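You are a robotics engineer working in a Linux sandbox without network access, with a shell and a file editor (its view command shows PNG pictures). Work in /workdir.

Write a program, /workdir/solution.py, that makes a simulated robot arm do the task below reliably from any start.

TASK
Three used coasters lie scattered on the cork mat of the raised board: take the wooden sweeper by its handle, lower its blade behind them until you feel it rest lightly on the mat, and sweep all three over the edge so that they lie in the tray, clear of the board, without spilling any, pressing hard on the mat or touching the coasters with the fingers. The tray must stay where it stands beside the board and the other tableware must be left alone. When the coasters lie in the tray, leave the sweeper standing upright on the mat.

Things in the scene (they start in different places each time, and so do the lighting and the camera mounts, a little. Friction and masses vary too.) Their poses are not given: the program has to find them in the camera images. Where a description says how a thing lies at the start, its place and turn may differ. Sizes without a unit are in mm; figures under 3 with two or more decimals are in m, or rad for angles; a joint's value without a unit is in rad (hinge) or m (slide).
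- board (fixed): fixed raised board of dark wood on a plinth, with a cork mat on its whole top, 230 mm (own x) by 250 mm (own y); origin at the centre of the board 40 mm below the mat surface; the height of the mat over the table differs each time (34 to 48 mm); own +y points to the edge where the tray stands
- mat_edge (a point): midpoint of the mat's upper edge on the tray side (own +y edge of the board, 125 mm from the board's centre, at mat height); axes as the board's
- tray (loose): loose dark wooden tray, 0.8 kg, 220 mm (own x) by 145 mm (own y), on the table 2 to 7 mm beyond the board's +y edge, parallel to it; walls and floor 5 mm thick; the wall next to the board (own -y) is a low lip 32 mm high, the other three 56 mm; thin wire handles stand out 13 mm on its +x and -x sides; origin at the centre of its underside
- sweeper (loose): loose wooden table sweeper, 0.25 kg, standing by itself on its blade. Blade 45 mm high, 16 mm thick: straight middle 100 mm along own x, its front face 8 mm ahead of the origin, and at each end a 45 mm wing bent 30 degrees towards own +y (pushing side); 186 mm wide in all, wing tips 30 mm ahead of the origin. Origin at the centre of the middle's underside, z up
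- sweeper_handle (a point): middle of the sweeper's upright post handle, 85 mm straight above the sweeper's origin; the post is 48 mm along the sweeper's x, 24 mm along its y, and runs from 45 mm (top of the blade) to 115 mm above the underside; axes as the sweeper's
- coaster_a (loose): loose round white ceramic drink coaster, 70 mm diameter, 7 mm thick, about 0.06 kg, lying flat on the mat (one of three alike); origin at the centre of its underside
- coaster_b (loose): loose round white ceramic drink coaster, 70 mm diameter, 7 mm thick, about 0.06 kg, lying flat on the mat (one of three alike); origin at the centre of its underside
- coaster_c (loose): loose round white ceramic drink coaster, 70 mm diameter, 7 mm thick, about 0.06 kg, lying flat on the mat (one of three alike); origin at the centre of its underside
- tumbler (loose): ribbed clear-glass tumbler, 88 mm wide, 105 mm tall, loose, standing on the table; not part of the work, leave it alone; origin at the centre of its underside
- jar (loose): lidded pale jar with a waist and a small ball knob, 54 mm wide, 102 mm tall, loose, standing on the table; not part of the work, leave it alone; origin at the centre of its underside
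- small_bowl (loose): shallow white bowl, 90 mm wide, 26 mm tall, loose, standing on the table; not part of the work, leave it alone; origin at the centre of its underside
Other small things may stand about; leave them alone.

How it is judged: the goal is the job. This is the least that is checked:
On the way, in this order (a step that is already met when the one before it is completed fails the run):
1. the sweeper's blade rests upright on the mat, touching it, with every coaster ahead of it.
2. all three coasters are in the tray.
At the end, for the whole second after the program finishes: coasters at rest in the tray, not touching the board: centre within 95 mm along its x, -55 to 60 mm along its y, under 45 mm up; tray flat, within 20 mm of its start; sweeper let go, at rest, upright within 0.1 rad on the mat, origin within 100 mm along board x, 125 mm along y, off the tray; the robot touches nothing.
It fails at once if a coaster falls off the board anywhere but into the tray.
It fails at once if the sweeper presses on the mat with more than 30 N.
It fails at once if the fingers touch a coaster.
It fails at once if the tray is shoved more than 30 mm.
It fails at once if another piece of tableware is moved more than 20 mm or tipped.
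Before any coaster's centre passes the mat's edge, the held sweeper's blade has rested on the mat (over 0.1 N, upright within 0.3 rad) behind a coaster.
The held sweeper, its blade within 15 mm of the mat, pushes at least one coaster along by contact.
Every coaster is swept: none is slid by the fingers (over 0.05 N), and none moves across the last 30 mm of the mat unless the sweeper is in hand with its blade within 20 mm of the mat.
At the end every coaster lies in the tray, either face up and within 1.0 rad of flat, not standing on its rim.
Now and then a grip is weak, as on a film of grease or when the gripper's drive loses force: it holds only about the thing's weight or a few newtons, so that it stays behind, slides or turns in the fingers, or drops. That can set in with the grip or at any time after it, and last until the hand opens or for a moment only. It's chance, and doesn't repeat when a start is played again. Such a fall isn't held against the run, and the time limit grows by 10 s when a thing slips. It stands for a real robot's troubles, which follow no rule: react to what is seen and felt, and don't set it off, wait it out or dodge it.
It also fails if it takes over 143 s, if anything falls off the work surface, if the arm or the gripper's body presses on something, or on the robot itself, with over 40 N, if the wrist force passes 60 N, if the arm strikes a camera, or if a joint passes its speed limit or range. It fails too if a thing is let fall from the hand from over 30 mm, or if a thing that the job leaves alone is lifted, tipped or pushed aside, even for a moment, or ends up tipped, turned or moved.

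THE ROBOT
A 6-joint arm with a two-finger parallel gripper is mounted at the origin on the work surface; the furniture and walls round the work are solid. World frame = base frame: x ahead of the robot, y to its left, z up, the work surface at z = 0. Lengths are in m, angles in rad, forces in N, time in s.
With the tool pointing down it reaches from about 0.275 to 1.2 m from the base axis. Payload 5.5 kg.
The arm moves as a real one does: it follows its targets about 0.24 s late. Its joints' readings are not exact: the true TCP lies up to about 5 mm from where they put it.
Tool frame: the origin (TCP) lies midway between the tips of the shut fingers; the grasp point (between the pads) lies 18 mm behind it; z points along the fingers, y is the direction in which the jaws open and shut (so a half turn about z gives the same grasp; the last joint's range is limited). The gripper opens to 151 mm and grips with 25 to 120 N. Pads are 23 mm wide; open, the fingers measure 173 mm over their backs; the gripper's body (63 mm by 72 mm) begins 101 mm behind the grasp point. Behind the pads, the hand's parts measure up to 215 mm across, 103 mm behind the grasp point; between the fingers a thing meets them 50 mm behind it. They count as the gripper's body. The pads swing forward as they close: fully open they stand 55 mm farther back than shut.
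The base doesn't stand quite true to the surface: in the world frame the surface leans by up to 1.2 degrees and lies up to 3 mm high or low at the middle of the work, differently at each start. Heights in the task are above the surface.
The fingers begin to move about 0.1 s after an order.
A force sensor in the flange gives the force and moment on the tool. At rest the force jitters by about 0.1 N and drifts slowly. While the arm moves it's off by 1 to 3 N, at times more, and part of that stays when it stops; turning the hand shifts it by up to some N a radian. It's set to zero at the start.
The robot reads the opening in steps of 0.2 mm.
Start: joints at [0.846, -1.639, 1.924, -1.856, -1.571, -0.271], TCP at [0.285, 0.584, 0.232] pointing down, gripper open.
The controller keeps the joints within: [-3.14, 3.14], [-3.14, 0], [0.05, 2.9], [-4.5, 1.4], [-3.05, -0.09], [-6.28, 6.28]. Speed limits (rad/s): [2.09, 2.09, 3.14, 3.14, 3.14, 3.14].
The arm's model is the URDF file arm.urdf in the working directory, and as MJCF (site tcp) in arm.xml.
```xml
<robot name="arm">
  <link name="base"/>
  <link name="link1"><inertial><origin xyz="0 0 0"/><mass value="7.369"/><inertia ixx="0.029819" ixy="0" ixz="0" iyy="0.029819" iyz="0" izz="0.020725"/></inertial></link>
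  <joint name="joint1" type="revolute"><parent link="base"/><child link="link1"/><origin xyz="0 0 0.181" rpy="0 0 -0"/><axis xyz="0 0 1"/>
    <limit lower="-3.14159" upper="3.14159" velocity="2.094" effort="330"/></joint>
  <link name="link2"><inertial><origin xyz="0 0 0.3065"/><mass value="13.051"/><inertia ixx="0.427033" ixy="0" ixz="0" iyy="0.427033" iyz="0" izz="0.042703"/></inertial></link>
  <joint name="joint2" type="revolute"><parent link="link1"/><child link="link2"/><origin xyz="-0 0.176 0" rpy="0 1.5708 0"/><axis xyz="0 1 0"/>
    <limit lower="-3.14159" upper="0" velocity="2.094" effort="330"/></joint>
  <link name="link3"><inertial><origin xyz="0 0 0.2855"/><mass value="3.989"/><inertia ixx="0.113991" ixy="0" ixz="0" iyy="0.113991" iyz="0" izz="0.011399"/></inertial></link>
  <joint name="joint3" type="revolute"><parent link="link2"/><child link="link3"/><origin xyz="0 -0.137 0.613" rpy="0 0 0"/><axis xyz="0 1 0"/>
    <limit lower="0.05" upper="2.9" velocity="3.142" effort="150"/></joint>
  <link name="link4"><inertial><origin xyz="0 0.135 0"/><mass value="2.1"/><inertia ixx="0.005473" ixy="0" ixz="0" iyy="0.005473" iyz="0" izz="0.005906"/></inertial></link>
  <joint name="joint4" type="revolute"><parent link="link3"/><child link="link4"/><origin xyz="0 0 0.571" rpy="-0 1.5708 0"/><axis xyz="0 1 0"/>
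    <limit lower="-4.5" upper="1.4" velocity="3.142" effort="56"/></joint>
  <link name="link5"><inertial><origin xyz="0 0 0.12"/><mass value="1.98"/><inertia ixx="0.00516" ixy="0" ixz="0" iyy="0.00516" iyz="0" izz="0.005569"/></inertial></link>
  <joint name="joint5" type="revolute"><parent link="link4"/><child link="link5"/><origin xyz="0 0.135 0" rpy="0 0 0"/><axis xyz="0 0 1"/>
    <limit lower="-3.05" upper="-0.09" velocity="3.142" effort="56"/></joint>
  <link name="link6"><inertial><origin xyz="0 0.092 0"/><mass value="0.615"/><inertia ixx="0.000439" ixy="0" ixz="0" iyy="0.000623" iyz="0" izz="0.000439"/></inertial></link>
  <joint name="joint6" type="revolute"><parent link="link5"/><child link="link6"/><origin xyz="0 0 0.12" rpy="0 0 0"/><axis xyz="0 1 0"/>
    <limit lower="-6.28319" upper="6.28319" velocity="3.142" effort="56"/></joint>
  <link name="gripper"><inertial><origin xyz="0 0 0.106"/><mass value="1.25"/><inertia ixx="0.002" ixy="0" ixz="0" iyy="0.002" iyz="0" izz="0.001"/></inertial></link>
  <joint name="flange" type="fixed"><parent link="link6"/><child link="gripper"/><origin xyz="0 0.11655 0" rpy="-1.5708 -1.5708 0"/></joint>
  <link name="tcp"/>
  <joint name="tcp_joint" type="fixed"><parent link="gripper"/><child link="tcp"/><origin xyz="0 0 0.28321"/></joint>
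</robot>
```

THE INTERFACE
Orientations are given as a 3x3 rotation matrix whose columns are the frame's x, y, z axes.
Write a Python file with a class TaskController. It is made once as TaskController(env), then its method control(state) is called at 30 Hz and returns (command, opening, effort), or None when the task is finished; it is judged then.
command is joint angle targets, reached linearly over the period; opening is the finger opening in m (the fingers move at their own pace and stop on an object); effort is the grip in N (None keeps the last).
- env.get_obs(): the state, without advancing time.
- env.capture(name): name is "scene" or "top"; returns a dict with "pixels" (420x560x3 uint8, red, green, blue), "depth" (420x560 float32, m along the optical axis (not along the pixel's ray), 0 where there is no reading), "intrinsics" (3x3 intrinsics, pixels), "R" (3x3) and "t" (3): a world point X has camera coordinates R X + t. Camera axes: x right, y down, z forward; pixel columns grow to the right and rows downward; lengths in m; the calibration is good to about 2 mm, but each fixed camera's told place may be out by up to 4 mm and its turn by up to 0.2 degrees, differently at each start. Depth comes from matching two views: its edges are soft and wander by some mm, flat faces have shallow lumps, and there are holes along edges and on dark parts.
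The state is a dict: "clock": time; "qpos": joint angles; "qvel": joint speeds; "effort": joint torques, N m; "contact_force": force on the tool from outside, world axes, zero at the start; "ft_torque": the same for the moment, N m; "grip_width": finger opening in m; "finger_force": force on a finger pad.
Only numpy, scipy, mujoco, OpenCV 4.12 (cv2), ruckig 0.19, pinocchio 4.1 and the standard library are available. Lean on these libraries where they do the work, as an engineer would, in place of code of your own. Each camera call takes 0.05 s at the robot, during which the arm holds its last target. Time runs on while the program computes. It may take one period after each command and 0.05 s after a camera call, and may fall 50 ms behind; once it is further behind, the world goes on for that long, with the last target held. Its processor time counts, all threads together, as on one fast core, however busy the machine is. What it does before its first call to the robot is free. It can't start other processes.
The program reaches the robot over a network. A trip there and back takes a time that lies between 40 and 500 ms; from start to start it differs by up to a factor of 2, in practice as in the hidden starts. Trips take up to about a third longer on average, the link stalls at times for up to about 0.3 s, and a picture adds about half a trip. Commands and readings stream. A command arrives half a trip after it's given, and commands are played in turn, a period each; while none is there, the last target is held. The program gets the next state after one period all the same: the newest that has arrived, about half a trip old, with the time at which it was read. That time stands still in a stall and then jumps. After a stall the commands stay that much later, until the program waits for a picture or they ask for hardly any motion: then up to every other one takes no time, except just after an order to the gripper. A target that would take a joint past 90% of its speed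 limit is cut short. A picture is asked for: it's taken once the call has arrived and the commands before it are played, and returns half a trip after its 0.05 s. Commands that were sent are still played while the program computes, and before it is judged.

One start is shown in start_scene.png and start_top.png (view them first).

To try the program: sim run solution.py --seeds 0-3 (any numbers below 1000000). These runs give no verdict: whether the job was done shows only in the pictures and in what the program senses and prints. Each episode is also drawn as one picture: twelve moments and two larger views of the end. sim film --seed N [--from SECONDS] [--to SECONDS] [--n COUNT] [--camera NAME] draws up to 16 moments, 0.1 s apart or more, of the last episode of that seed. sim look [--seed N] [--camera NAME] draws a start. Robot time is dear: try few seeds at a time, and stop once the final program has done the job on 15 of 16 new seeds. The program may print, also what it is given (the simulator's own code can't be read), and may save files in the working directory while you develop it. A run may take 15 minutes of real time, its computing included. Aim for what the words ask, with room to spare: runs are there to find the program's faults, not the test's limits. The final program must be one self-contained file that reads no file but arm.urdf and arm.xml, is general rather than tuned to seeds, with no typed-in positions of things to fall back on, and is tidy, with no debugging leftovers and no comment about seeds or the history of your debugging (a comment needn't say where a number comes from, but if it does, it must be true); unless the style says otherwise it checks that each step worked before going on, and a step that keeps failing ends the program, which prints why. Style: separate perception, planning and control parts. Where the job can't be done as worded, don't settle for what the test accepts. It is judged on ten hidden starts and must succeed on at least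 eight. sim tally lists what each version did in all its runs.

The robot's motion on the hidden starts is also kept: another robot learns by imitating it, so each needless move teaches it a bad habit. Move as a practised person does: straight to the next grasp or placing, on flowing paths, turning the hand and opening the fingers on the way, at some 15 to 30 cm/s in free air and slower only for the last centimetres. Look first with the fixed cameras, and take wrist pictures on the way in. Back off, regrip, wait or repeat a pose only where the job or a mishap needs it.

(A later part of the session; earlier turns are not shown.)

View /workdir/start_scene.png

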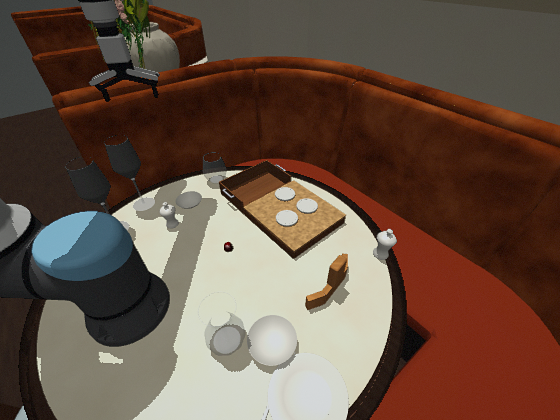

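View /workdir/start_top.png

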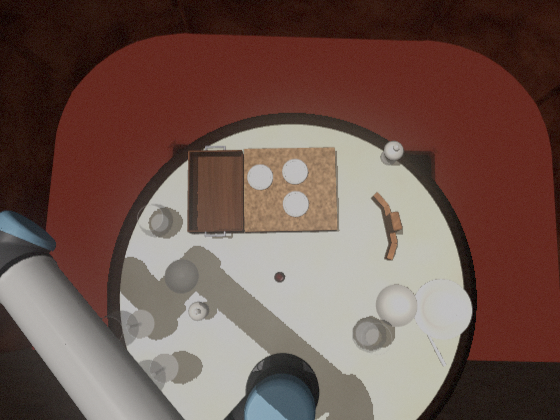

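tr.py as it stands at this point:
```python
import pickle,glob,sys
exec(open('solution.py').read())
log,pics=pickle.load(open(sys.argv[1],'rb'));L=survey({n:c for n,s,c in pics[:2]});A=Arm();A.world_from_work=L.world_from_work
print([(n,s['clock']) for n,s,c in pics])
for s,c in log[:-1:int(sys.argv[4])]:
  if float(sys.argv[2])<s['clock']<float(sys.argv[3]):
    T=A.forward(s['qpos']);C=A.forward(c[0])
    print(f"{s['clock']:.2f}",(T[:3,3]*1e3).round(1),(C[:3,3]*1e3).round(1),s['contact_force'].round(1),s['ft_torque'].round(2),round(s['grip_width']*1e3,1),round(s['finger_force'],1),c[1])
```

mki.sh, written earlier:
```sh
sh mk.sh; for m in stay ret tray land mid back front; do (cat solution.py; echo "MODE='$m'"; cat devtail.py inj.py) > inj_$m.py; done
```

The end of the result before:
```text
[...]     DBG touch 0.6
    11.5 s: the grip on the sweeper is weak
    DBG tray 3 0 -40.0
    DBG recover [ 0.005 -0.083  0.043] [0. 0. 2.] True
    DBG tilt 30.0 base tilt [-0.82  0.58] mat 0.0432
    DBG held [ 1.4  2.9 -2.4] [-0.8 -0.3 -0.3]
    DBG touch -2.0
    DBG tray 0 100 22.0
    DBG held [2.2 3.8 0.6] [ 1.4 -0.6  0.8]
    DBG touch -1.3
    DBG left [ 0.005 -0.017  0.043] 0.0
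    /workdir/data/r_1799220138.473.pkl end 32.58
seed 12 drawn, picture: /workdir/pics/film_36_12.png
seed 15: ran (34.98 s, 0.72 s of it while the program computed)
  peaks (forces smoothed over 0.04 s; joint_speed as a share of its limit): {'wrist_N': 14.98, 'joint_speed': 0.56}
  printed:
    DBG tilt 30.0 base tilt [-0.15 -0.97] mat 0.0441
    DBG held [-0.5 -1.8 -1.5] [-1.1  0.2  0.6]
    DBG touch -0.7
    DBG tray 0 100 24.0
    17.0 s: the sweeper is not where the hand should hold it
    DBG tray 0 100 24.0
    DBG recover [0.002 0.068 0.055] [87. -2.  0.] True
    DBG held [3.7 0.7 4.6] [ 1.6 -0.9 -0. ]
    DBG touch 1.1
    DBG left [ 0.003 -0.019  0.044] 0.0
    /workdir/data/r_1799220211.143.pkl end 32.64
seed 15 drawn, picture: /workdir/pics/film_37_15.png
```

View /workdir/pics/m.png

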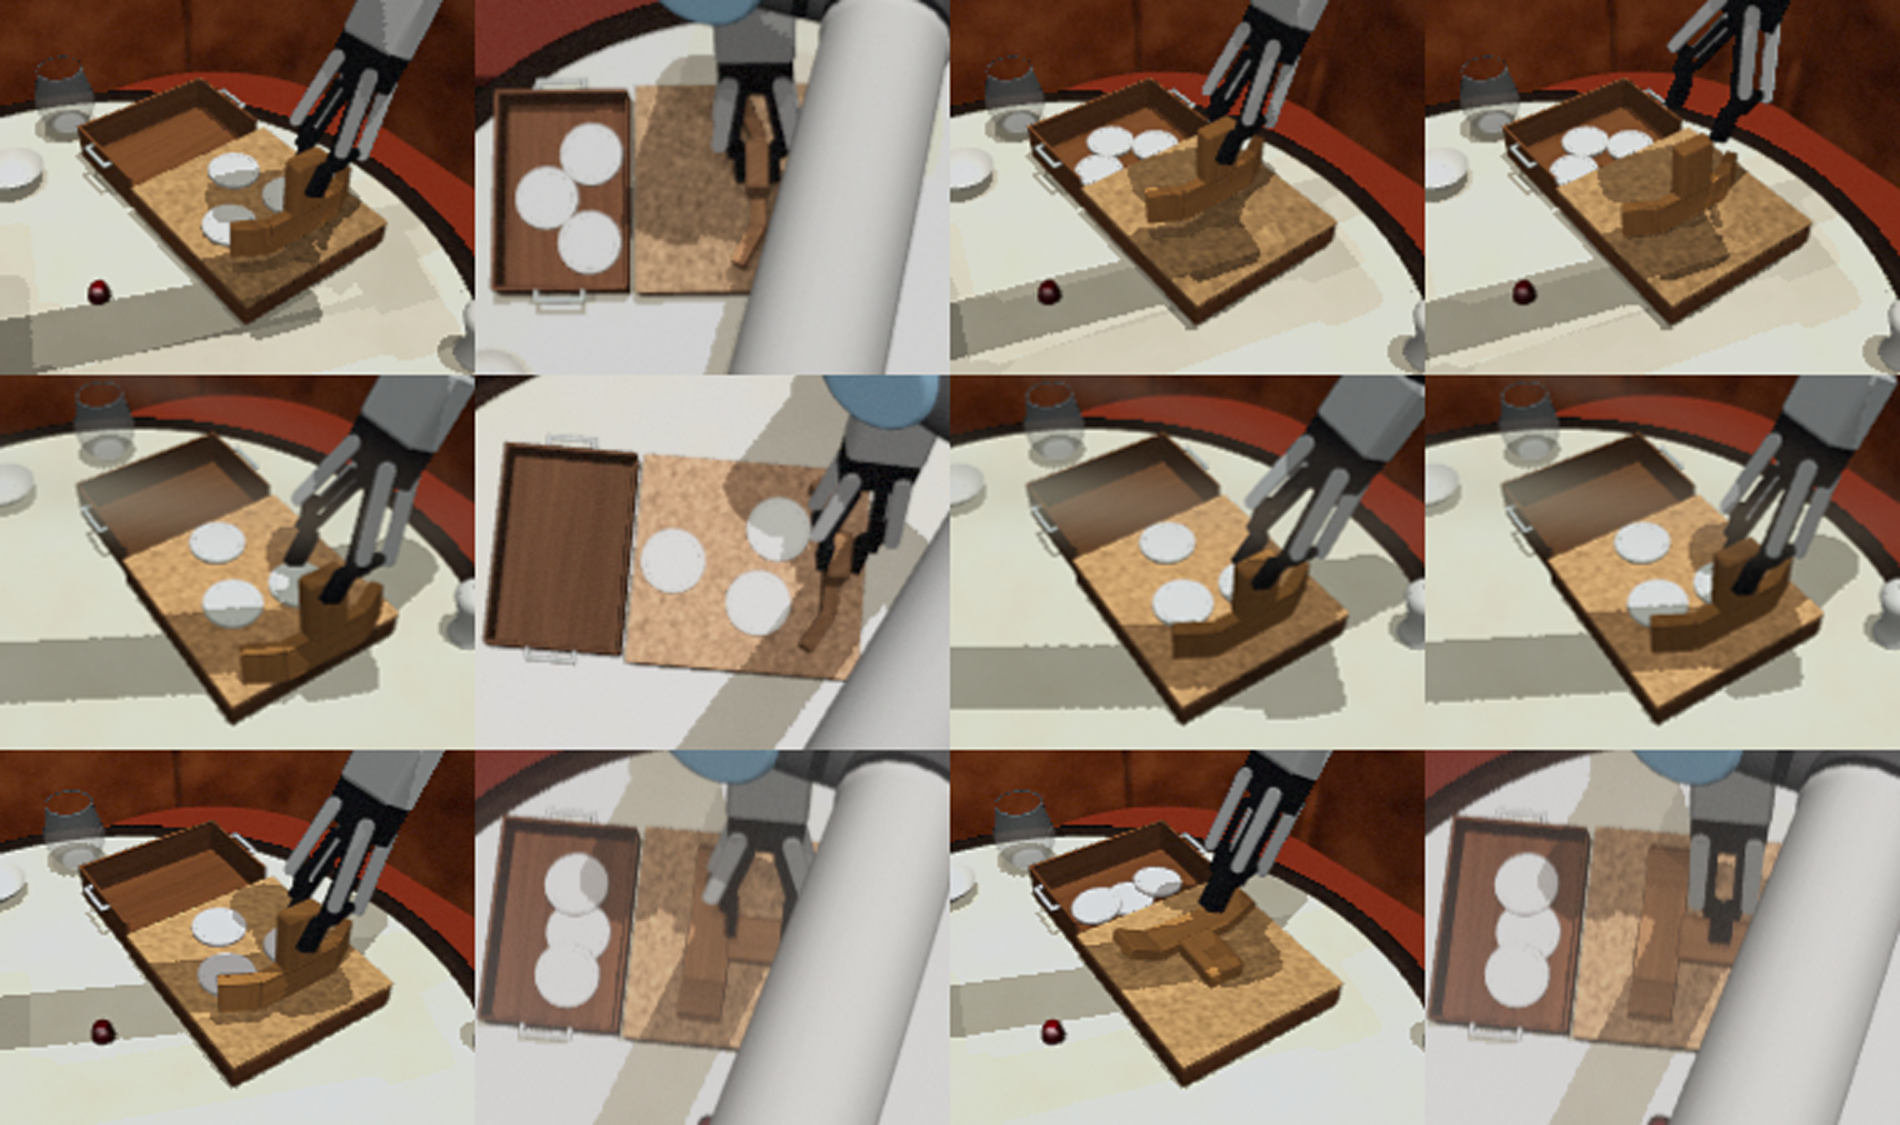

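```bash
cd /workdir; sed -i 's/-.042/-.10/' inj.py; sh mki.sh; sim run inj_slow.py --seeds 10; python3 tr.py data/r_1799220138.473.pkl 9.5 16.5 4 | cut -c1-130
```

```bash
cd /workdir; cat p_perc.py | sed -n 95,400p
```

```bash
cd /workdir; cat p_ctrl.py
```

```text
seed 10: ran (34.26 s, 0.42 s of it while the program computed)
  peaks (forces smoothed over 0.04 s; joint_speed as a share of its limit): {'wrist_N': 8.63, 'joint_speed': 0.24}
  printed:
    DBG tilt 30.0 base tilt [ 0.76 -0.54] mat 0.0431
    DBG held [ 0.1  1.2 -1.9] [ 0.  -0.4 -0.1]
    DBG touch -0.6
    DBG tray 2 48 -40.0
    DBG held [ 0.2  5.1 -1. ] [ 0.9 -0.4 -0.3]
    DBG held [1.7 3.5 0.6] [ 2.  -1.4  0.3]
    DBG touch -0.7
    DBG tray 0 84 10.0
    DBG held [ 1.1 -1.5  0.4] [-0.7 -0.9 -0.3]
    DBG touch -0.4
    DBG left [ 0.001 -0.021  0.043] 0.0
    /workdir/data/r_1799220287.776.pkl end 31.89
seed 10 drawn, picture: /workdir/pics/film_38_10.png
1 run
[('top', 0.4667), ('scene', 1.2417), ('scene', 10.6833), ('top', 12.5167), ('scene', 13.275), ('scene', 17.3), ('top', 26.6833), (
9.59 [ -12.  -214.2  137.5] [ -6.5 -96.9 137.7] [ 0.5  1.7 -2.2] [-0.32 -2.13  0.1 ] 22.8 44.8 0.0
9.72 [ -10.7 -190.3  137.5] [ -6.5 -96.9 137.7] [ 0.6  0.8 -2.6] [-0.25 -2.14  0.08] 22.8 44.8 0.0
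9.82 [  -9.6 -169.3  137.5] [ -6.5 -96.9 137.7] [ 0.3  1.6 -3. ] [-0.22 -2.11  0.07] 22.8 44.8 0.0
10.79 [ -6.4 -97.2 137.7] [ -6.5 -95.5 138.3] [-0.6  0.   1.8] [-0.31 -1.36  0.2 ] 50.0 0.5 0.0
10.93 [ -6.4 -97.1 137.7] [ -6.5 -91.4 140.2] [-0.6  0.3  2.4] [-0.3  -1.35  0.19] 50.0 0.5 0.0
11.05 [ -6.4 -97.1 137.7] [ -6.5 -87.1 141.9] [-0.6  0.4  1.9] [-0.31 -1.35  0.19] 50.0 0.5 0.0
11.13 [ -6.4 -97.  137.7] [ -6.5 -84.2 143. ] [-0.5  0.3  2.2] [-0.3  -1.35  0.19] 50.0 0.5 0.0
11.32 [ -6.5 -96.9 137.8] [ -6.5 -83.9 137.7] [-0.8  0.3  2. ] [-0.28 -1.39  0.18] 50.0 0.5 0.0
11.45 [ -6.5 -95.6 138.3] [ -6.5 -83.9 137.7] [-0.1  0.7  1.8] [ 0.2  -1.54 -0.14] 31.8 2.2 0.0
11.57 [ -6.5 -93.5 139.4] [ -6.5 -83.9 137.7] [-0.7 -1.   3.7] [-1.05 -0.87  0.49] 26.4 41.4 0.0
11.72 [ -6.6 -89.6 140.7] [ -6.5 -83.9 137.7] [-1.1  2.6 -2.2] [ 0.01 -2.31 -0.07] 22.8 43.6 0.0
13.35 [ -6.4 -84.5 138.8] [ -6.5 -83.9 137.7] [-5.7  0.6 23.2] [0.16 4.42 0.53] 22.8 49.1 0.07
13.49 [ -6.4 -84.5 138.8] [ -6.5 -83.9 137.7] [-5.6  0.5 23.1] [0.17 4.42 0.53] 22.8 49.1 0.07
13.66 [ -6.4 -84.5 138.8] [ -6.5 -83.9 137.7] [-5.7  0.3 23.4] [0.16 4.42 0.53] 22.8 49.1 0.07
13.78 [ -6.4 -84.5 138.8] [ -6.5 -83.9 137.7] [-5.5  0.2 23. ] [0.17 4.42 0.53] 22.8 49.1 0.07
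13.90 [ -6.4 -84.5 138.8] [ -6.5 -83.9 137.7] [-6.   0.2 23.4] [0.15 4.42 0.52] 22.8 49.1 0.07
14.04 [ -6.4 -83.9 137.8] [ -6.3 -83.9 136.4] [0.1 1.6 0.6] [-0.46 -1.57  0.07] 41.2 0.0 0.07
14.18 [ -6.5 -83.9 137.8] [ -5.6 -83.6 129.1] [-0.7  1.1  0.9] [-0.45 -1.57  0.07] 62.5 0.0 0.07
14.32 [ -6.5 -83.9 137.7] [ -4.7 -83.4 120.7] [-0.4  1.5  0.9] [-0.46 -1.58  0.06] 69.9 0.0 0.07
14.45 [ -6.5 -83.9 137.7] [ -4.  -83.2 113.7] [-0.3  1.6  0.9] [-0.45 -1.57  0.07] 69.9 0.0 0.07
14.59 [ -6.5 -83.9 137.7] [ -3.8 -83.1 112.7] [-0.2  1.4  0.8] [-0.46 -1.56  0.07] 69.9 0.0 0.07
14.72 [ -6.3 -84.  136.6] [ -3.8 -83.1 112.7] [0.1 1.7 1.2] [-0.49 -1.53  0.11] 69.9 0.0 0.07
14.86 [ -5.9 -83.9 132.3] [ -3.8 -83.1 112.7] [-0.8  1.6  2. ] [-0.39 -1.58  0.11] 69.9 0.0 0.0
14.97 [ -5.4 -83.7 126.5] [ -3.8 -83.1 112.7] [-0.5  0.9  0.6] [-0.26 -1.59  0.07] 69.9 0.0 0.0
15.10 [ -4.8 -83.3 120. ] [ -3.8 -83.1 112.7] [-0.   1.9  0. ] [-0.08 -1.62  0.03] 69.9 0.0 0.0
15.26 [ -4.3 -83.1 115.1] [ -3.8 -83.1 112.7] [-0.8  2.   0.7] [ 0.01 -1.63  0.05] 69.9 0.0 0.0
15.38 [ -4.  -83.1 113.7] [ -3.8 -83.1 112.7] [-0.4  1.7  0.4] [ 0.01 -1.61  0.08] 67.4 0.0 0.0
15.53 [ -3.9 -83.1 113. ] [ -3.8 -83.1 112.7] [-0.3  2.1  0.9] [ 0.   -1.6   0.08] 45.0 0.0 0.0
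15.64 [ -3.9 -83.2 112.8] [ -3.8 -83.1 112.7] [-0.6 -0.3  2.2] [-0.55 -1.45  0.39] 26.4 0.5 0.0
15.79 [ -3.8 -83.1 112.9] [ -3.8 -83.2 117. ] [-0.6  3.7  5.9] [ 0.68 -0.7  -0.02] 22.8 44.2 0.0
15.92 [ -3.8 -83.1 112.9] [ -4.  -83.8 131.8] [-1.1  3.6  6.3] [ 0.73 -0.58 -0.03] 22.8 44.3 0.0
16.06 [ -3.8 -83.1 112.9] [ -4.9 -88.8 137.7] [-1.1  3.5  6.3] [ 0.74 -0.54 -0.04] 22.8 44.4 0.0
16.18 [ -3.8 -83.1 112.9] [ -6.4 -96.4 137.7] [-1.3  3.3  6.7] [ 0.76 -0.53 -0.04] 22.8 44.4 0.0
16.32 [ -3.8 -83.1 113. ] [ -6.5 -96.9 137.7] [-0.4  2.9 -0.1] [ 0.28 -1.82  0.02] 22.8 44.4 0.0
16.46 [ -4.1 -83.1 116.2] [ -6.5 -96.9 137.7] [-0.3  2.3 -3.9] [-0.04 -2.23  0.12] 22.8 44.6 0.0
```

```text
    design = np.c_[points[:, :2], np.ones(len(points))]
    keep = np.ones(len(points), bool)
    for tolerance in (0.012, 0.007, 0.005, 0.005, 0.005):
        plane = np.linalg.lstsq(design[keep], points[keep, 2], rcond=None)[0]
        keep = np.abs(design @ plane - points[:, 2]) < tolerance
    return pose((0, 0, plane[2]), turn([np.arctan(plane[1]), -np.arctan(plane[0]), 0]))


def find_mat(view):
    """The work frame, the mat's height and its colour saturation, from a view in the table's frame."""
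    cork = is_wood(view.hsv, 10) & (view.height > 0.026) & (view.height < 0.056)
    parts = components(morph(morph(cork, cv2.MORPH_CLOSE, 3), cv2.MORPH_OPEN, 3), 1000)
    if not parts:
        raise JobFailed("the cork mat is not seen")
    inner = morph(parts[0], cv2.MORPH_ERODE, 7) & cork
    height = float(np.median(view.height[inner]))
    middle = view.points[inner][:, :2].mean(0)

    hsv, heights, grid = view.plan_view(middle - 0.21, middle + 0.21, height)
    shade = np.median(view.hsv[inner], axis=0)
    # Colour gives the sharper outline; depth fills in where glare or shadow spoils the colour.
    by_colour = is_wood(hsv, shade[0] - 3) & (hsv[..., 1] > 0.8 * shade[1]) & (hsv[..., 2] > 0.5 * shade[2])
    by_depth = np.abs(cv2.medianBlur(heights, 5) - height - 0.003) < 0.008
    by_depth = morph(morph(by_depth, cv2.MORPH_CLOSE, 7), cv2.MORPH_OPEN, 31)
    by_colour &= morph(by_depth, cv2.MORPH_DILATE, 41)
    cols, rows = outline(components(morph(by_colour | by_depth, cv2.MORPH_OPEN, 7), 1)[0]).T
    edge = grid[rows, cols][::2]
    centre, _, angle = cv2.minAreaRect(edge.astype(np.float32))

    def tray_evidence(yaw):
        local = into(upright(*centre, 0, yaw), raised)
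        return np.sum((np.abs(local[:, 0]) < TRAY_HALF[0] + 0.02) & (np.abs(local[:, 1] - 0.21) < 0.075))

    raised = view.points[is_wood(view.hsv, 5) & (view.height > 0) & (view.height < 0.06) & (view.hsv[..., 0] < shade[0])]
    yaw = max(np.radians(angle) + np.arange(4) * np.pi / 2, key=tray_evidence)

    def misfit(p):
        local = (edge - p[:2]) @ turn(p[2] * UP)[:2, :2]
        return (np.abs(local) - MAT_HALF - p[3]).max(1)

    fit = least_squares(misfit, [*centre, yaw, 0.0], loss="cauchy", f_scale=0.0015)
    if np.median(np.abs(fit.fun)) > 0.003 or abs(fit.x[3]) > 0.006:
        raise JobFailed("the mat's outline does not fit its size")
    return upright(*fit.x[:2], 0, fit.x[2]), height, shade[1]


def find_tray_x(views):
    """How far the tray's middle lies along the board's x, from the tops of its side walls."""
    points = np.vstack([view.points[(view.height > 0.03) & (view.height < 0.065)] for view in views])
    along = np.abs(points[:, 1] - MAT_HALF[1] - TRAY_GAP - TRAY_HALF[1])
    across = points[along < TRAY_HALF[1] - 0.015, 0]
    walls = [across[np.abs(across - side * TRAY_HALF[0]) < 0.025] for side in (-1, 1)]
    if min(map(len, walls)) < 20:
        raise JobFailed("the tray is not seen")
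    return float(np.mean([np.median(wall) for wall in walls]))


def is_white(hsv):
    return (hsv[..., 1] < 45) & (hsv[..., 2] > 55)


def find_coasters_on_mat(views, mat_height):
    """Centres (xy) of the discs that look white in every view that sees that part of the mat."""
    top = mat_height + COASTER_THICKNESS
    white = bare = False
    for view in views:
        hsv, heights, grid = view.plan_view(-MAT_HALF + 0.003, MAT_HALF - 0.003, top)
        level = (heights > mat_height - 0.008) & (heights < top + 0.012)
        white = white | (is_white(hsv) & (level | (heights == View.UNKNOWN)))
        bare = bare | (~is_white(hsv) & level)
    white = morph(morph(white & ~bare, cv2.MORPH_CLOSE, 3), cv2.MORPH_OPEN, 5)
    room = cv2.distanceTransform(np.pad(white, 1).astype(np.uint8), cv2.DIST_L2, 5)[1:-1, 1:-1] * View.CELL
    centres = []
    while room.max() > 0.35 * COASTER_RADIUS:
        centre = grid[np.unravel_index(room.argmax(), room.shape)]
        reach = np.linalg.norm(grid - centre, axis=2)
        centres.append(grid[white & (reach < COASTER_RADIUS + 0.003)].mean(0))
        room[reach < 1.4 * COASTER_RADIUS] = 0
    return np.array(centres).reshape(-1, 2)


@dataclass
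class Layout:
    """What stays put during the job."""
    world_from_work: np.ndarray
    camera_frames: dict
    cork_saturations: dict
    mat_height: float
    tray_x: float

    def support_height(self, points):
        on_mat = np.all(np.abs(points[..., :2]) < MAT_HALF + 0.004, axis=-1)
        return np.where(on_mat, self.mat_height, 0.0)

    def stands(self, sweeper, lean=0.1):
        """Whether the sweeper is upright on the table or the mat."""
        return lean_of(sweeper) < lean and abs(sweeper[2, 3] - self.support_height(sweeper[:3, 3])) < 0.006

    def over_tray(self, points, margin):
        middle = np.array([self.tray_x, MAT_HALF[1] + TRAY_GAP + TRAY_HALF[1]])
        return np.all(np.abs(points[..., :2] - middle) < TRAY_HALF + margin, axis=-1)

    def views(self, pictures):
        return {name: View(picture, self.camera_frames[name]) for name, picture in pictures.items()}


def survey(pictures):
    """Find board and tray. Each camera keeps its own work frame, so its own error drops out."""
    frames, saturations, heights = {}, {}, []
    for name, picture in pictures.items():
        table = find_table(View(picture))
        mat, height, saturations[name] = find_mat(View(picture, table))
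        frames[name] = table @ mat
        heights.append(height)
    stack = np.array(list(frames.values()))
    mean = pose(stack[:, :3, 3].mean(0), Rotation.from_matrix(stack[:, :3, :3]).mean().as_matrix())
    if np.ptp(stack[:, :3, 3], axis=0).max() > 0.025:
        raise JobFailed("the cameras disagree about the board")
    tray_x = find_tray_x([View(picture, frames[name]) for name, picture in pictures.items()])
    return Layout(mean, frames, saturations, float(np.mean(heights)), tray_x)


@dataclass
class Hand:
    """Where the hand is while a picture is taken."""
    tool: np.ndarray
    width: float

    def holds(self, sweeper):
        """Whether the handle of a sweeper in this pose lies squarely between the pads."""
        pads = into(sweeper, self.tool[:3, 3] - PAD_SETBACK * self.tool[:3, 2])
        jaws = np.abs(self.tool[:3, 1] @ sweeper[:3, :3])
        return self.width > HANDLE_THICKNESS / 2 and sweeper_distance(pads[None])[0] < 0.02 and jaws[:2].max() > 0.95

    def covers(self, points):
        x, y, z = np.moveaxis(into(self.tool, points), -1, 0)
        fingers = (np.abs(x) < 0.02) & (np.abs(y) > self.width / 2 + 0.002) & (z < 0.006)
        return (fingers | ((np.abs(x) < 0.045) & (z < -0.065))) & (np.abs(y) < self.width / 2 + 0.02 - 0.6 * z)


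def sweeper_points(views, layout, hand):
    """Clouds of light-wood points that stand clear of the table, the mat, the tray and the hand."""
    clouds = []
    for name, view in views.items():
        mask = is_wood(view.hsv, 9) & (view.hsv[..., 1] > 0.55 * layout.cork_saturations[name])
        mask &= (view.height > 0.009) & (view.height < 0.3)
        points = view.points[mask]
        beside_board = np.all(np.abs(points[:, :2]) < MAT_HALF + 0.012, axis=1)
        tray_top = np.select([layout.over_tray(points, -0.022), layout.over_tray(points, 0.015)],
                             [TRAY_WALL + 0.017, TRAY_WALL_HEIGHT + 0.008])
        mask[mask] = ((np.linalg.norm(points[:, :2], axis=1) < 0.5) & ~hand.covers(points)
                      & ~(beside_board & (points[:, 2] < layout.mat_height + 0.009))
                      & (points[:, 2] > tray_top))
        clouds += [view.points[part] for part in components(mask, 40)]
    return clouds


def fit_sweeper(points, start, free):
    """Refine a pose over some of (x, y, z, turn about x, y, z); returns it and its misfit."""
    def placed(values):
        change = np.zeros(6)
        change[list(free)] = values
        return pose(start[:3, 3] + change[:3], turn(change[3:] * 10) @ start[:3, :3])

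    fit = least_squares(lambda values: sweeper_distance(into(placed(values), points)), np.zeros(len(free)),
                        loss="soft_l1", f_scale=0.002, x_scale=0.01, max_nfev=20, ftol=1e-3)
    return placed(fit.x), float(np.mean(np.minimum(np.abs(fit.fun), 0.015)))


def find_sweeper(views, layout, hand):
    """The sweeper's pose with no prior guess: standing, or else in any attitude."""
    clouds = sweeper_points(views, layout, hand)
    if not clouds:
        raise JobFailed("the sweeper is not seen")
    largest = max(clouds, key=len).mean(0)
    points = thinned(np.vstack([c for c in clouds if np.linalg.norm(c.mean(0) - largest) < 0.12]), 700)
    middle = points.mean(0)
    along = np.linalg.svd(points[:, :2] - middle[:2], full_matrices=False)[2][0]
    yaws = np.arctan2(along[1], along[0]) + np.arange(4) * np.pi / 2

    def best(starts, free, cloud):
        return min((fit_sweeper(cloud, start, free) for start in starts), key=lambda fit: fit[1])

    top = np.percentile(points[:, 2], 98)
    floor = layout.mat_height if top > SWEEPER_HEIGHT + layout.mat_height / 2 else 0.0
    sweeper, misfit = best([upright(*middle[:2], floor, yaw) for yaw in yaws[::2]], (0, 1, 5), points)
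    if misfit < GOOD_MISFIT and abs(top - floor - SWEEPER_HEIGHT) < 0.012:
        return sweeper
    rotations = [turn(yaw * UP) @ turn([pitch, 0, 0]) for yaw in yaws for pitch in (-1.5, -0.7, 0, 0.7, 1.5)]
    starts = [pose(middle - rotation @ [0, 0, 0.045] - 0.01 * UP, rotation) for rotation in rotations]
    sweeper, misfit = fit_sweeper(points, best(starts, range(6), thinned(points, 200))[0], range(6))
    if misfit > POOR_MISFIT:
        raise JobFailed("what is seen does not fit the sweeper's shape")
    return sweeper


def find_held_sweeper(views, layout, hand, expected):
    """The sweeper's pose near where the hand should be holding it, or None."""
    points = np.vstack(sweeper_points(views, layout, hand) + [np.empty((0, 3))])
    points = thinned(points[sweeper_distance(into(expected, points)) < 0.08], 700)
    if len(points) < 120:
        return None
    handle = expected @ pose(HANDLE)
    best, least = None, POOR_MISFIT
    for swing in (0, 0.5, -0.5):
        sweeper, misfit = fit_sweeper(points, handle @ pose(rotation=turn([0, swing, 0])) @ pose(-HANDLE), range(6))
        if misfit < least:
            best, least = sweeper, misfit
        if least < GOOD_MISFIT:
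            break
    return best


def inspect_tray(view, layout):
    """The area of coaster seen in the tray, and its least distance from the board."""
    low = (layout.tray_x - TRAY_HALF[0], MAT_HALF[1] - 0.04)
    high = (layout.tray_x + TRAY_HALF[0], MAT_HALF[1] + 2 * TRAY_HALF[1])
    hsv, heights, grid = view.plan_view(low, high, TRAY_LIP_HEIGHT + COASTER_THICKNESS)
    white = is_white(hsv) & (heights < layout.mat_height + 0.03)
    # The table shows white in the narrow gap between board and tray.
    disc = cv2.getStructuringElement(cv2.MORPH_ELLIPSE, (21, 21))
    white = cv2.morphologyEx(white.astype(np.uint8), cv2.MORPH_OPEN, disc, borderValue=0) > 0
    beyond = grid[white][:, 1] - MAT_HALF[1]
    return np.sum(beyond > 0) * View.CELL ** 2, beyond.min(initial=np.inf)


def find_obstacles(views, layout, sweeper):
    """Tops of the things that stand about, one point for each square centimetre."""
    clouds = []
    for view in views.values():
        raised = morph((view.height > 0.02) & (view.height < 0.27), cv2.MORPH_OPEN, 3)
        # Pixels along an outline float between the thing and what lies behind it.
        depth = view.picture["depth"]
        step = cv2.morphologyEx(depth, cv2.MORPH_GRADIENT, np.ones((3, 3), np.uint8))
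        clouds.append(view.points[raised & (step < 0.04)])
    points = np.vstack(clouds)
    points = points[np.linalg.norm(points[:, :2], axis=1) < 0.8]
    points = points[np.linalg.norm(transform(layout.world_from_work, points)[:, :2], axis=1) > 0.2]
    points = points[~layout.over_tray(points, 0.02) & np.any(np.abs(points[:, :2]) > MAT_HALF + 0.012, axis=1)]
    points = points[sweeper_distance(into(sweeper, points)) > 0.018]
    points = points[np.argsort(-points[:, 2])]
    return points[np.unique(np.round(points[:, :2] / 0.01), axis=0, return_index=True)[1]]


def find_shoulder_neighbour(pictures):
    """World xy of the near side of the thing that the swinging shoulder passes most closely, or None."""
    view = View(pictures["scene"])
    radius = np.linalg.norm(view.points[..., :2], axis=2)
    band = (view.height > 0.15) & (view.height < 0.23) & (radius > 0.25) & (radius < 0.32)
    # The arm's own shoulder is behind the base at the start; the work is ahead of it.
    band &= view.points[..., 0] > 0
    parts = components(morph(band, cv2.MORPH_OPEN, 5), 100)
    if not parts:
        return None
    part = min(parts, key=lambda p: np.median(radius[p]))
    return view.points[part & (radius < np.percentile(radius[part], 40))][:, :2].mean(0)
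```

```text
# --------------------------------------------------------------------------------------
# Control
# --------------------------------------------------------------------------------------

GRIP_FORCE = 45.0
FINGER_ROOM = 0.046
CREEP_MARGIN = 0.0016
WARY_CREEP_MARGIN = 0.006
CREEP_SPEED = 0.0012
TOUCH_FORCE = 2.0
REST_FORCE = 4.0
BUMP_FORCE = 25.0
SETTLING_LEAN = 0.19  # from this lean the sweeper falls back onto its blade
FALLEN_LEAN = 0.6
MAX_MISHAPS = 5
MAX_STROKES = 4


class Mishap(Exception):
    """A step went wrong in a way that a fresh look may mend."""


class Robot:
    """Motion and grip as generators that yield once per period."""

    def __init__(self, env):
        self.env = env
        self.arm = Arm()
        self.state = None
        self.joints = None
        self.opening = None
        self.grip = None  # the tool's pose in the sweeper's frame while it is held
        self.slipped = False  # whether the sweeper has shifted since the fingers closed
        self.recent_force = deque(maxlen=60)

    def sense(self, state):
        self.state = state
        self.recent_force.append(np.array(state["contact_force"]))
        if self.joints is None:
            self.joints, self.opening = np.array(state["qpos"]), float(state["grip_width"])

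    def command(self):
        return self.joints, self.opening, GRIP_FORCE

    def target(self):
        return self.arm.forward(self.joints)

    def measured(self):
        return self.arm.forward(self.state["qpos"])

    def hand(self):
        return Hand(self.measured(), self.state["grip_width"])

    def sweeper_at(self, tool):
        return tool @ np.linalg.inv(self.grip)

    def look(self, *names):
        pictures = {name: self.env.capture(name) for name in names}
        self.sense(self.env.get_obs())
        return pictures

    def step(self, tool=None):
        if tool is not None:
            self.joints = self.arm.inverse(tool, self.joints)
        yield
        if self.grip is not None and self.state["grip_width"] < HANDLE_THICKNESS / 2:
            self.grip = None
            raise Mishap("the sweeper slipped out of the fingers")

    def wait(self, seconds):
        for _ in range(round(seconds / PERIOD)):
            yield from self.step()

    def wait_until(self, condition, seconds):
        for _ in range(round(seconds / PERIOD)):
            if condition():
                return True
            yield from self.step()
        return False

    def follow(self, tools):
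        """Play the poses; on a bump, go back to where the hand was just before it."""
        trail = deque([self.measured()], maxlen=6)
        for tool in tools:
            yield from self.step(tool)
            trail.append(self.measured())
            if np.linalg.norm(self.recent_force[-1] - np.median(self.recent_force, axis=0)) > BUMP_FORCE:
                for back in trajectory(tool, [Waypoint(trail[0], FREE_SPEED)], 3.0):
                    yield from self.step(back)
                yield from self.wait(0.7)
                raise Mishap("the hand bumped into something")

    def move(self, waypoints):
        yield from self.follow(trajectory(self.target(), waypoints))

    def carry(self, waypoints, acceleration=0.8):
        """Move the held sweeper through poses of its own."""
        yield from self.follow([p @ self.grip for p in trajectory(self.sweeper_at(self.target()), waypoints, acceleration)])

    def grips_firmly(self):
        return self.state["finger_force"] > GRIP_FORCE / 2

    def close_on(self, width):
        """Shut the fingers; tells whether they bear on something of that width."""
        self.opening = 0.0
        yield from self.wait_until(lambda: self.grips_firmly() or self.state["grip_width"] < width / 2, 1.8)
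        return self.grips_firmly() and abs(self.state["grip_width"] - width) < 0.008

    def release(self):
        width = self.state["grip_width"]
        self.grip, self.opening = None, max(width, HANDLE_THICKNESS) + FINGER_ROOM
        if not (yield from self.wait_until(lambda: self.state["grip_width"] > width + 0.004, 3.0)):
            raise JobFailed("the fingers do not open")

    def touch_down(self, spot):
        """Lower the held sweeper to just above the spot, then creep until it is felt to rest lightly."""
        unloaded = np.median([force[2] for force in list(self.recent_force)[-3:]])
        margin = WARY_CREEP_MARGIN if self.slipped else CREEP_MARGIN
        yield from self.carry([Waypoint(shifted(spot, margin * UP), NEAR_SPEED)])
        tool = self.target()
        lowest = tool[2, 3] - margin - 0.007

        def load():
            return self.state["contact_force"][2] - unloaded

        while tool[2, 3] > lowest:
            # The force reads less true while the arm is still braking.
            creeping = self.measured()[2, 3] < tool[2, 3] + 0.003
            if load() > (TOUCH_FORCE if creeping else 3 * TOUCH_FORCE):
                # Ease back to the height of first touch. The commands still under way press
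                # a little further, so a real contact shows as a force that goes on rising.
                tool = shifted(tool, (self.measured()[2, 3] - tool[2, 3]) * UP)
                yield from self.step(tool)
                if (yield from self.wait_until(lambda: load() > REST_FORCE, 0.8)):
                    return self.sweeper_at(tool)
                unloaded += max(load(), 0)
            clock = self.state["clock"]
            yield from self.step(tool)
            if self.state["clock"] > clock:
                tool = shifted(tool, -CREEP_SPEED * PERIOD * UP)
        raise Mishap("the blade was not felt to touch down")


class Job:
    """The steps of the task, each checked before the next."""

    def __init__(self, robot):
        self.robot = robot
        self.layout = None
        self.obstacles = None
        self.landing = None
        self.sweeper = None  # its pose while it is not in the hand
        self.strokes = 0
        self.swept = False

    def run(self):
        self.look_around()
        for mishaps in range(MAX_MISHAPS + 1):
            try:
                if mishaps:
                    yield from self.recover()
                yield from self.work()
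                break
            except Mishap as mishap:
                print(f"{self.robot.state['clock']:.1f} s: {mishap}")
        else:
            raise JobFailed("too many mishaps")
        if not self.swept:
            raise JobFailed(f"the coasters are not all clear of the board after {self.strokes} strokes")

    def work(self):
        """Do what is left of the job, starting with an empty hand."""
        robot = self.robot
        if lean_of(self.sweeper) > FALLEN_LEAN:
            yield from self.stand_up()
            if self.done_sweeping():
                return
        if not (self.done_sweeping() and self.is_parked()):
            yield from self.grasp(choose_grip(robot.arm, robot.joints, self.sweeper, self.layout), HANDLE_THICKNESS)
            print('DBG tilt',np.degrees(np.arccos(-robot.grip[2,2])).round(),'base tilt',np.degrees(self.layout.world_from_work[:2,2]).round(2),'mat',round(self.layout.mat_height,4))
            if self.done_sweeping():
                yield from self.bring_over(self.next_spot())
            while not self.done_sweeping():
                yield from self.sweep()
            yield from self.put_down(self.next_spot())
        yield from self.withdraw()

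    def next_spot(self):
        return parking_spot(self.layout) if self.done_sweeping() else self.landing

    def done_sweeping(self):
        return self.swept or self.strokes >= MAX_STROKES

    def is_parked(self):
        return self.layout.stands(self.sweeper) and np.all(np.abs(self.sweeper[:2, 3]) < [0.06, 0.105])

    def look_around(self):
        pictures = self.robot.look("top", "scene")
        self.layout = survey(pictures)
        self.robot.arm.world_from_work = self.layout.world_from_work
        self.robot.arm.neighbour = find_shoulder_neighbour(pictures)
        views = self.layout.views(pictures)
        coasters = find_coasters_on_mat(views.values(), self.layout.mat_height)
        if len(coasters) != COASTER_COUNT:
            raise JobFailed(f"{len(coasters)} coasters are seen on the mat")
        self.landing = landing_spot(self.layout, coasters)
        self.sweeper = find_sweeper(views, self.layout, self.robot.hand())
        self.obstacles = find_obstacles(views, self.layout, self.sweeper)

    def check_coasters(self, views):
        coasters = find_coasters_on_mat(views.values(), self.layout.mat_height)
        area, gap = inspect_tray(views["top"], self.layout)
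        self.swept = not len(coasters) and area > np.pi * COASTER_RADIUS ** 2 and gap > 0.002
        print('DBG tray', len(coasters), round(area * 1e4), np.round(gap * 1e3))
        if len(coasters):
            # A coaster may be hidden, so the blade never lands further ahead than before.
            spot = landing_spot(self.layout, coasters)
            self.landing = upright(spot[0, 3], min(spot[1, 3], self.landing[1, 3]), spot[2, 3])

    def check_grip(self, views):
        """Take the sweeper's place in the hand from the pictures."""
        robot = self.robot
        tool = robot.measured()
        expected = robot.sweeper_at(tool)
        seen = find_held_sweeper(views, self.layout, robot.hand(), expected)
        if seen is None or not robot.hand().holds(seen):
            raise Mishap("the sweeper is not where the hand should hold it")
        slide, swing = seen[:3, 3] - expected[:3, 3], rotvec_of(seen[:3, :3] @ expected[:3, :3].T)
        print('DBG held', (slide * 1e3).round(1), np.degrees(swing).round(1))
        slide[:2] *= np.abs(slide[:2]) > 0.005
        swing *= np.abs(swing) > [0.045, 0.03, 0.045]
        robot.grip = np.linalg.solve(pose(expected[:3, 3] + slide, turn(swing) @ expected[:3, :3]), tool)
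        robot.slipped |= max(abs(slide[0]), abs(slide[2])) > 0.008 or np.linalg.norm(swing) > 0.06

    def grasp(self, grip, width):
        robot = self.robot
        robot.opening = width + FINGER_ROOM
        yield from robot.move(plan_reach(robot.arm, robot.joints, self.sweeper @ grip, self.obstacles))
        yield from robot.wait(0.2)
        if not (yield from robot.close_on(width)):
            raise Mishap("the fingers have no firm hold of the handle")
        robot.grip, robot.slipped = grip, False

    def stand_up(self):
        yield from self.grasp(side_grip(self.sweeper, self.robot.target()), HANDLE_WIDTH)
        yield from self.bring_over(self.next_spot())
        yield from self.put_down(self.next_spot())
        yield from self.withdraw()

    def bring_over(self, spot):
        """Hold the sweeper upright above a spot on the mat, and see how it sits in the hand."""
        robot = self.robot
        start, goal = robot.sweeper_at(robot.target()), shifted(spot, CARRY_CLEARANCE * UP)
        if lean_of(start) > FALLEN_LEAN:
            for waypoints in plan_righting(robot.arm, robot.joints, robot.grip, goal):
                yield from robot.carry(waypoints)
        else:
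            yield from robot.carry(plan_carry(start, goal, self.layout, self.obstacles))
        yield from robot.wait(0.27)
        self.check_grip(self.layout.views(robot.look("scene")))

    def put_down(self, spot):
        self.sweeper = yield from self.robot.touch_down(spot)
        print('DBG touch', round((self.sweeper[2, 3] - spot[2, 3]) * 1e3, 1))
        yield from self.robot.release()

    def sweep(self):
        robot = self.robot
        yield from self.bring_over(self.landing)
        rest = yield from robot.touch_down(self.landing)
        print('DBG touch', round((rest[2, 3] - self.landing[2, 3]) * 1e3, 1))
        if robot.slipped or not robot.grips_firmly():
            raise Mishap("the grip on the sweeper is weak")
        self.strokes += 1
        yield from robot.carry(plan_stroke(rest, self.layout), STROKE_ACCELERATION)
        yield from robot.wait(0.13)  # lets the lagging arm finish the stroke before it rises
        yield from robot.carry(plan_return(robot.sweeper_at(robot.target()), parking_spot(self.layout)))
        yield from robot.wait(0.1)
        views = self.layout.views(robot.look("top", "scene"))
        self.check_coasters(views)
        self.check_grip({"scene": views["scene"]})

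    def rise_and_look(self):
        robot = self.robot
        yield from robot.move([Waypoint(shifted(robot.target(), 0.08 * UP), CARRY_SPEED)])
        self.sweeper = find_sweeper(self.layout.views(robot.look("scene")), self.layout, robot.hand())
        print('DBG left', self.sweeper[:3, 3].round(3), round(lean_of(self.sweeper), 2))

    def withdraw(self):
        """Take the open hand off the handle and see that the sweeper stays standing."""
        yield from self.rise_and_look()
        if not self.is_parked():
            raise Mishap("the sweeper does not stand on the mat")

    def recover(self):
        """Find out how things lie, and get the sweeper out of the hand without dropping it."""
        robot = self.robot
        grip, robot.grip = robot.grip, None
        yield from robot.wait(0.3)
        views = self.layout.views(robot.look("top", "scene"))
        self.check_coasters(views)
        self.sweeper = find_sweeper(views, self.layout, robot.hand())
        print('DBG recover', self.sweeper[:3, 3].round(3), np.degrees(rotvec_of(self.sweeper[:3, :3])).round(), grip is not None)
        if grip is not None and robot.hand().holds(self.sweeper) and not self.layout.stands(self.sweeper, SETTLING_LEAN):
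            robot.grip, robot.slipped = np.linalg.solve(self.sweeper, robot.measured()), True
            yield from self.bring_over(self.next_spot())
            yield from self.put_down(self.next_spot())
            return
        if robot.opening < HANDLE_THICKNESS:
            yield from robot.release()
        reach = sweeper_distance(into(self.sweeper, robot.target()[None, :3, 3]))[0]
        if reach < 0.04 and not self.layout.stands(self.sweeper):
            # It may have been leaning on the fingers.
            yield from self.rise_and_look()


class TaskController:
    def __init__(self, env):
        self.robot = Robot(env)
        self.steps = Job(self.robot).run()

    def control(self, state):
        self.robot.sense(state)
        try:
            next(self.steps)
        except StopIteration:
            return None
        except JobFailed as failure:
            print(f"stopped: {failure}")
            return None
        return self.robot.command()
```

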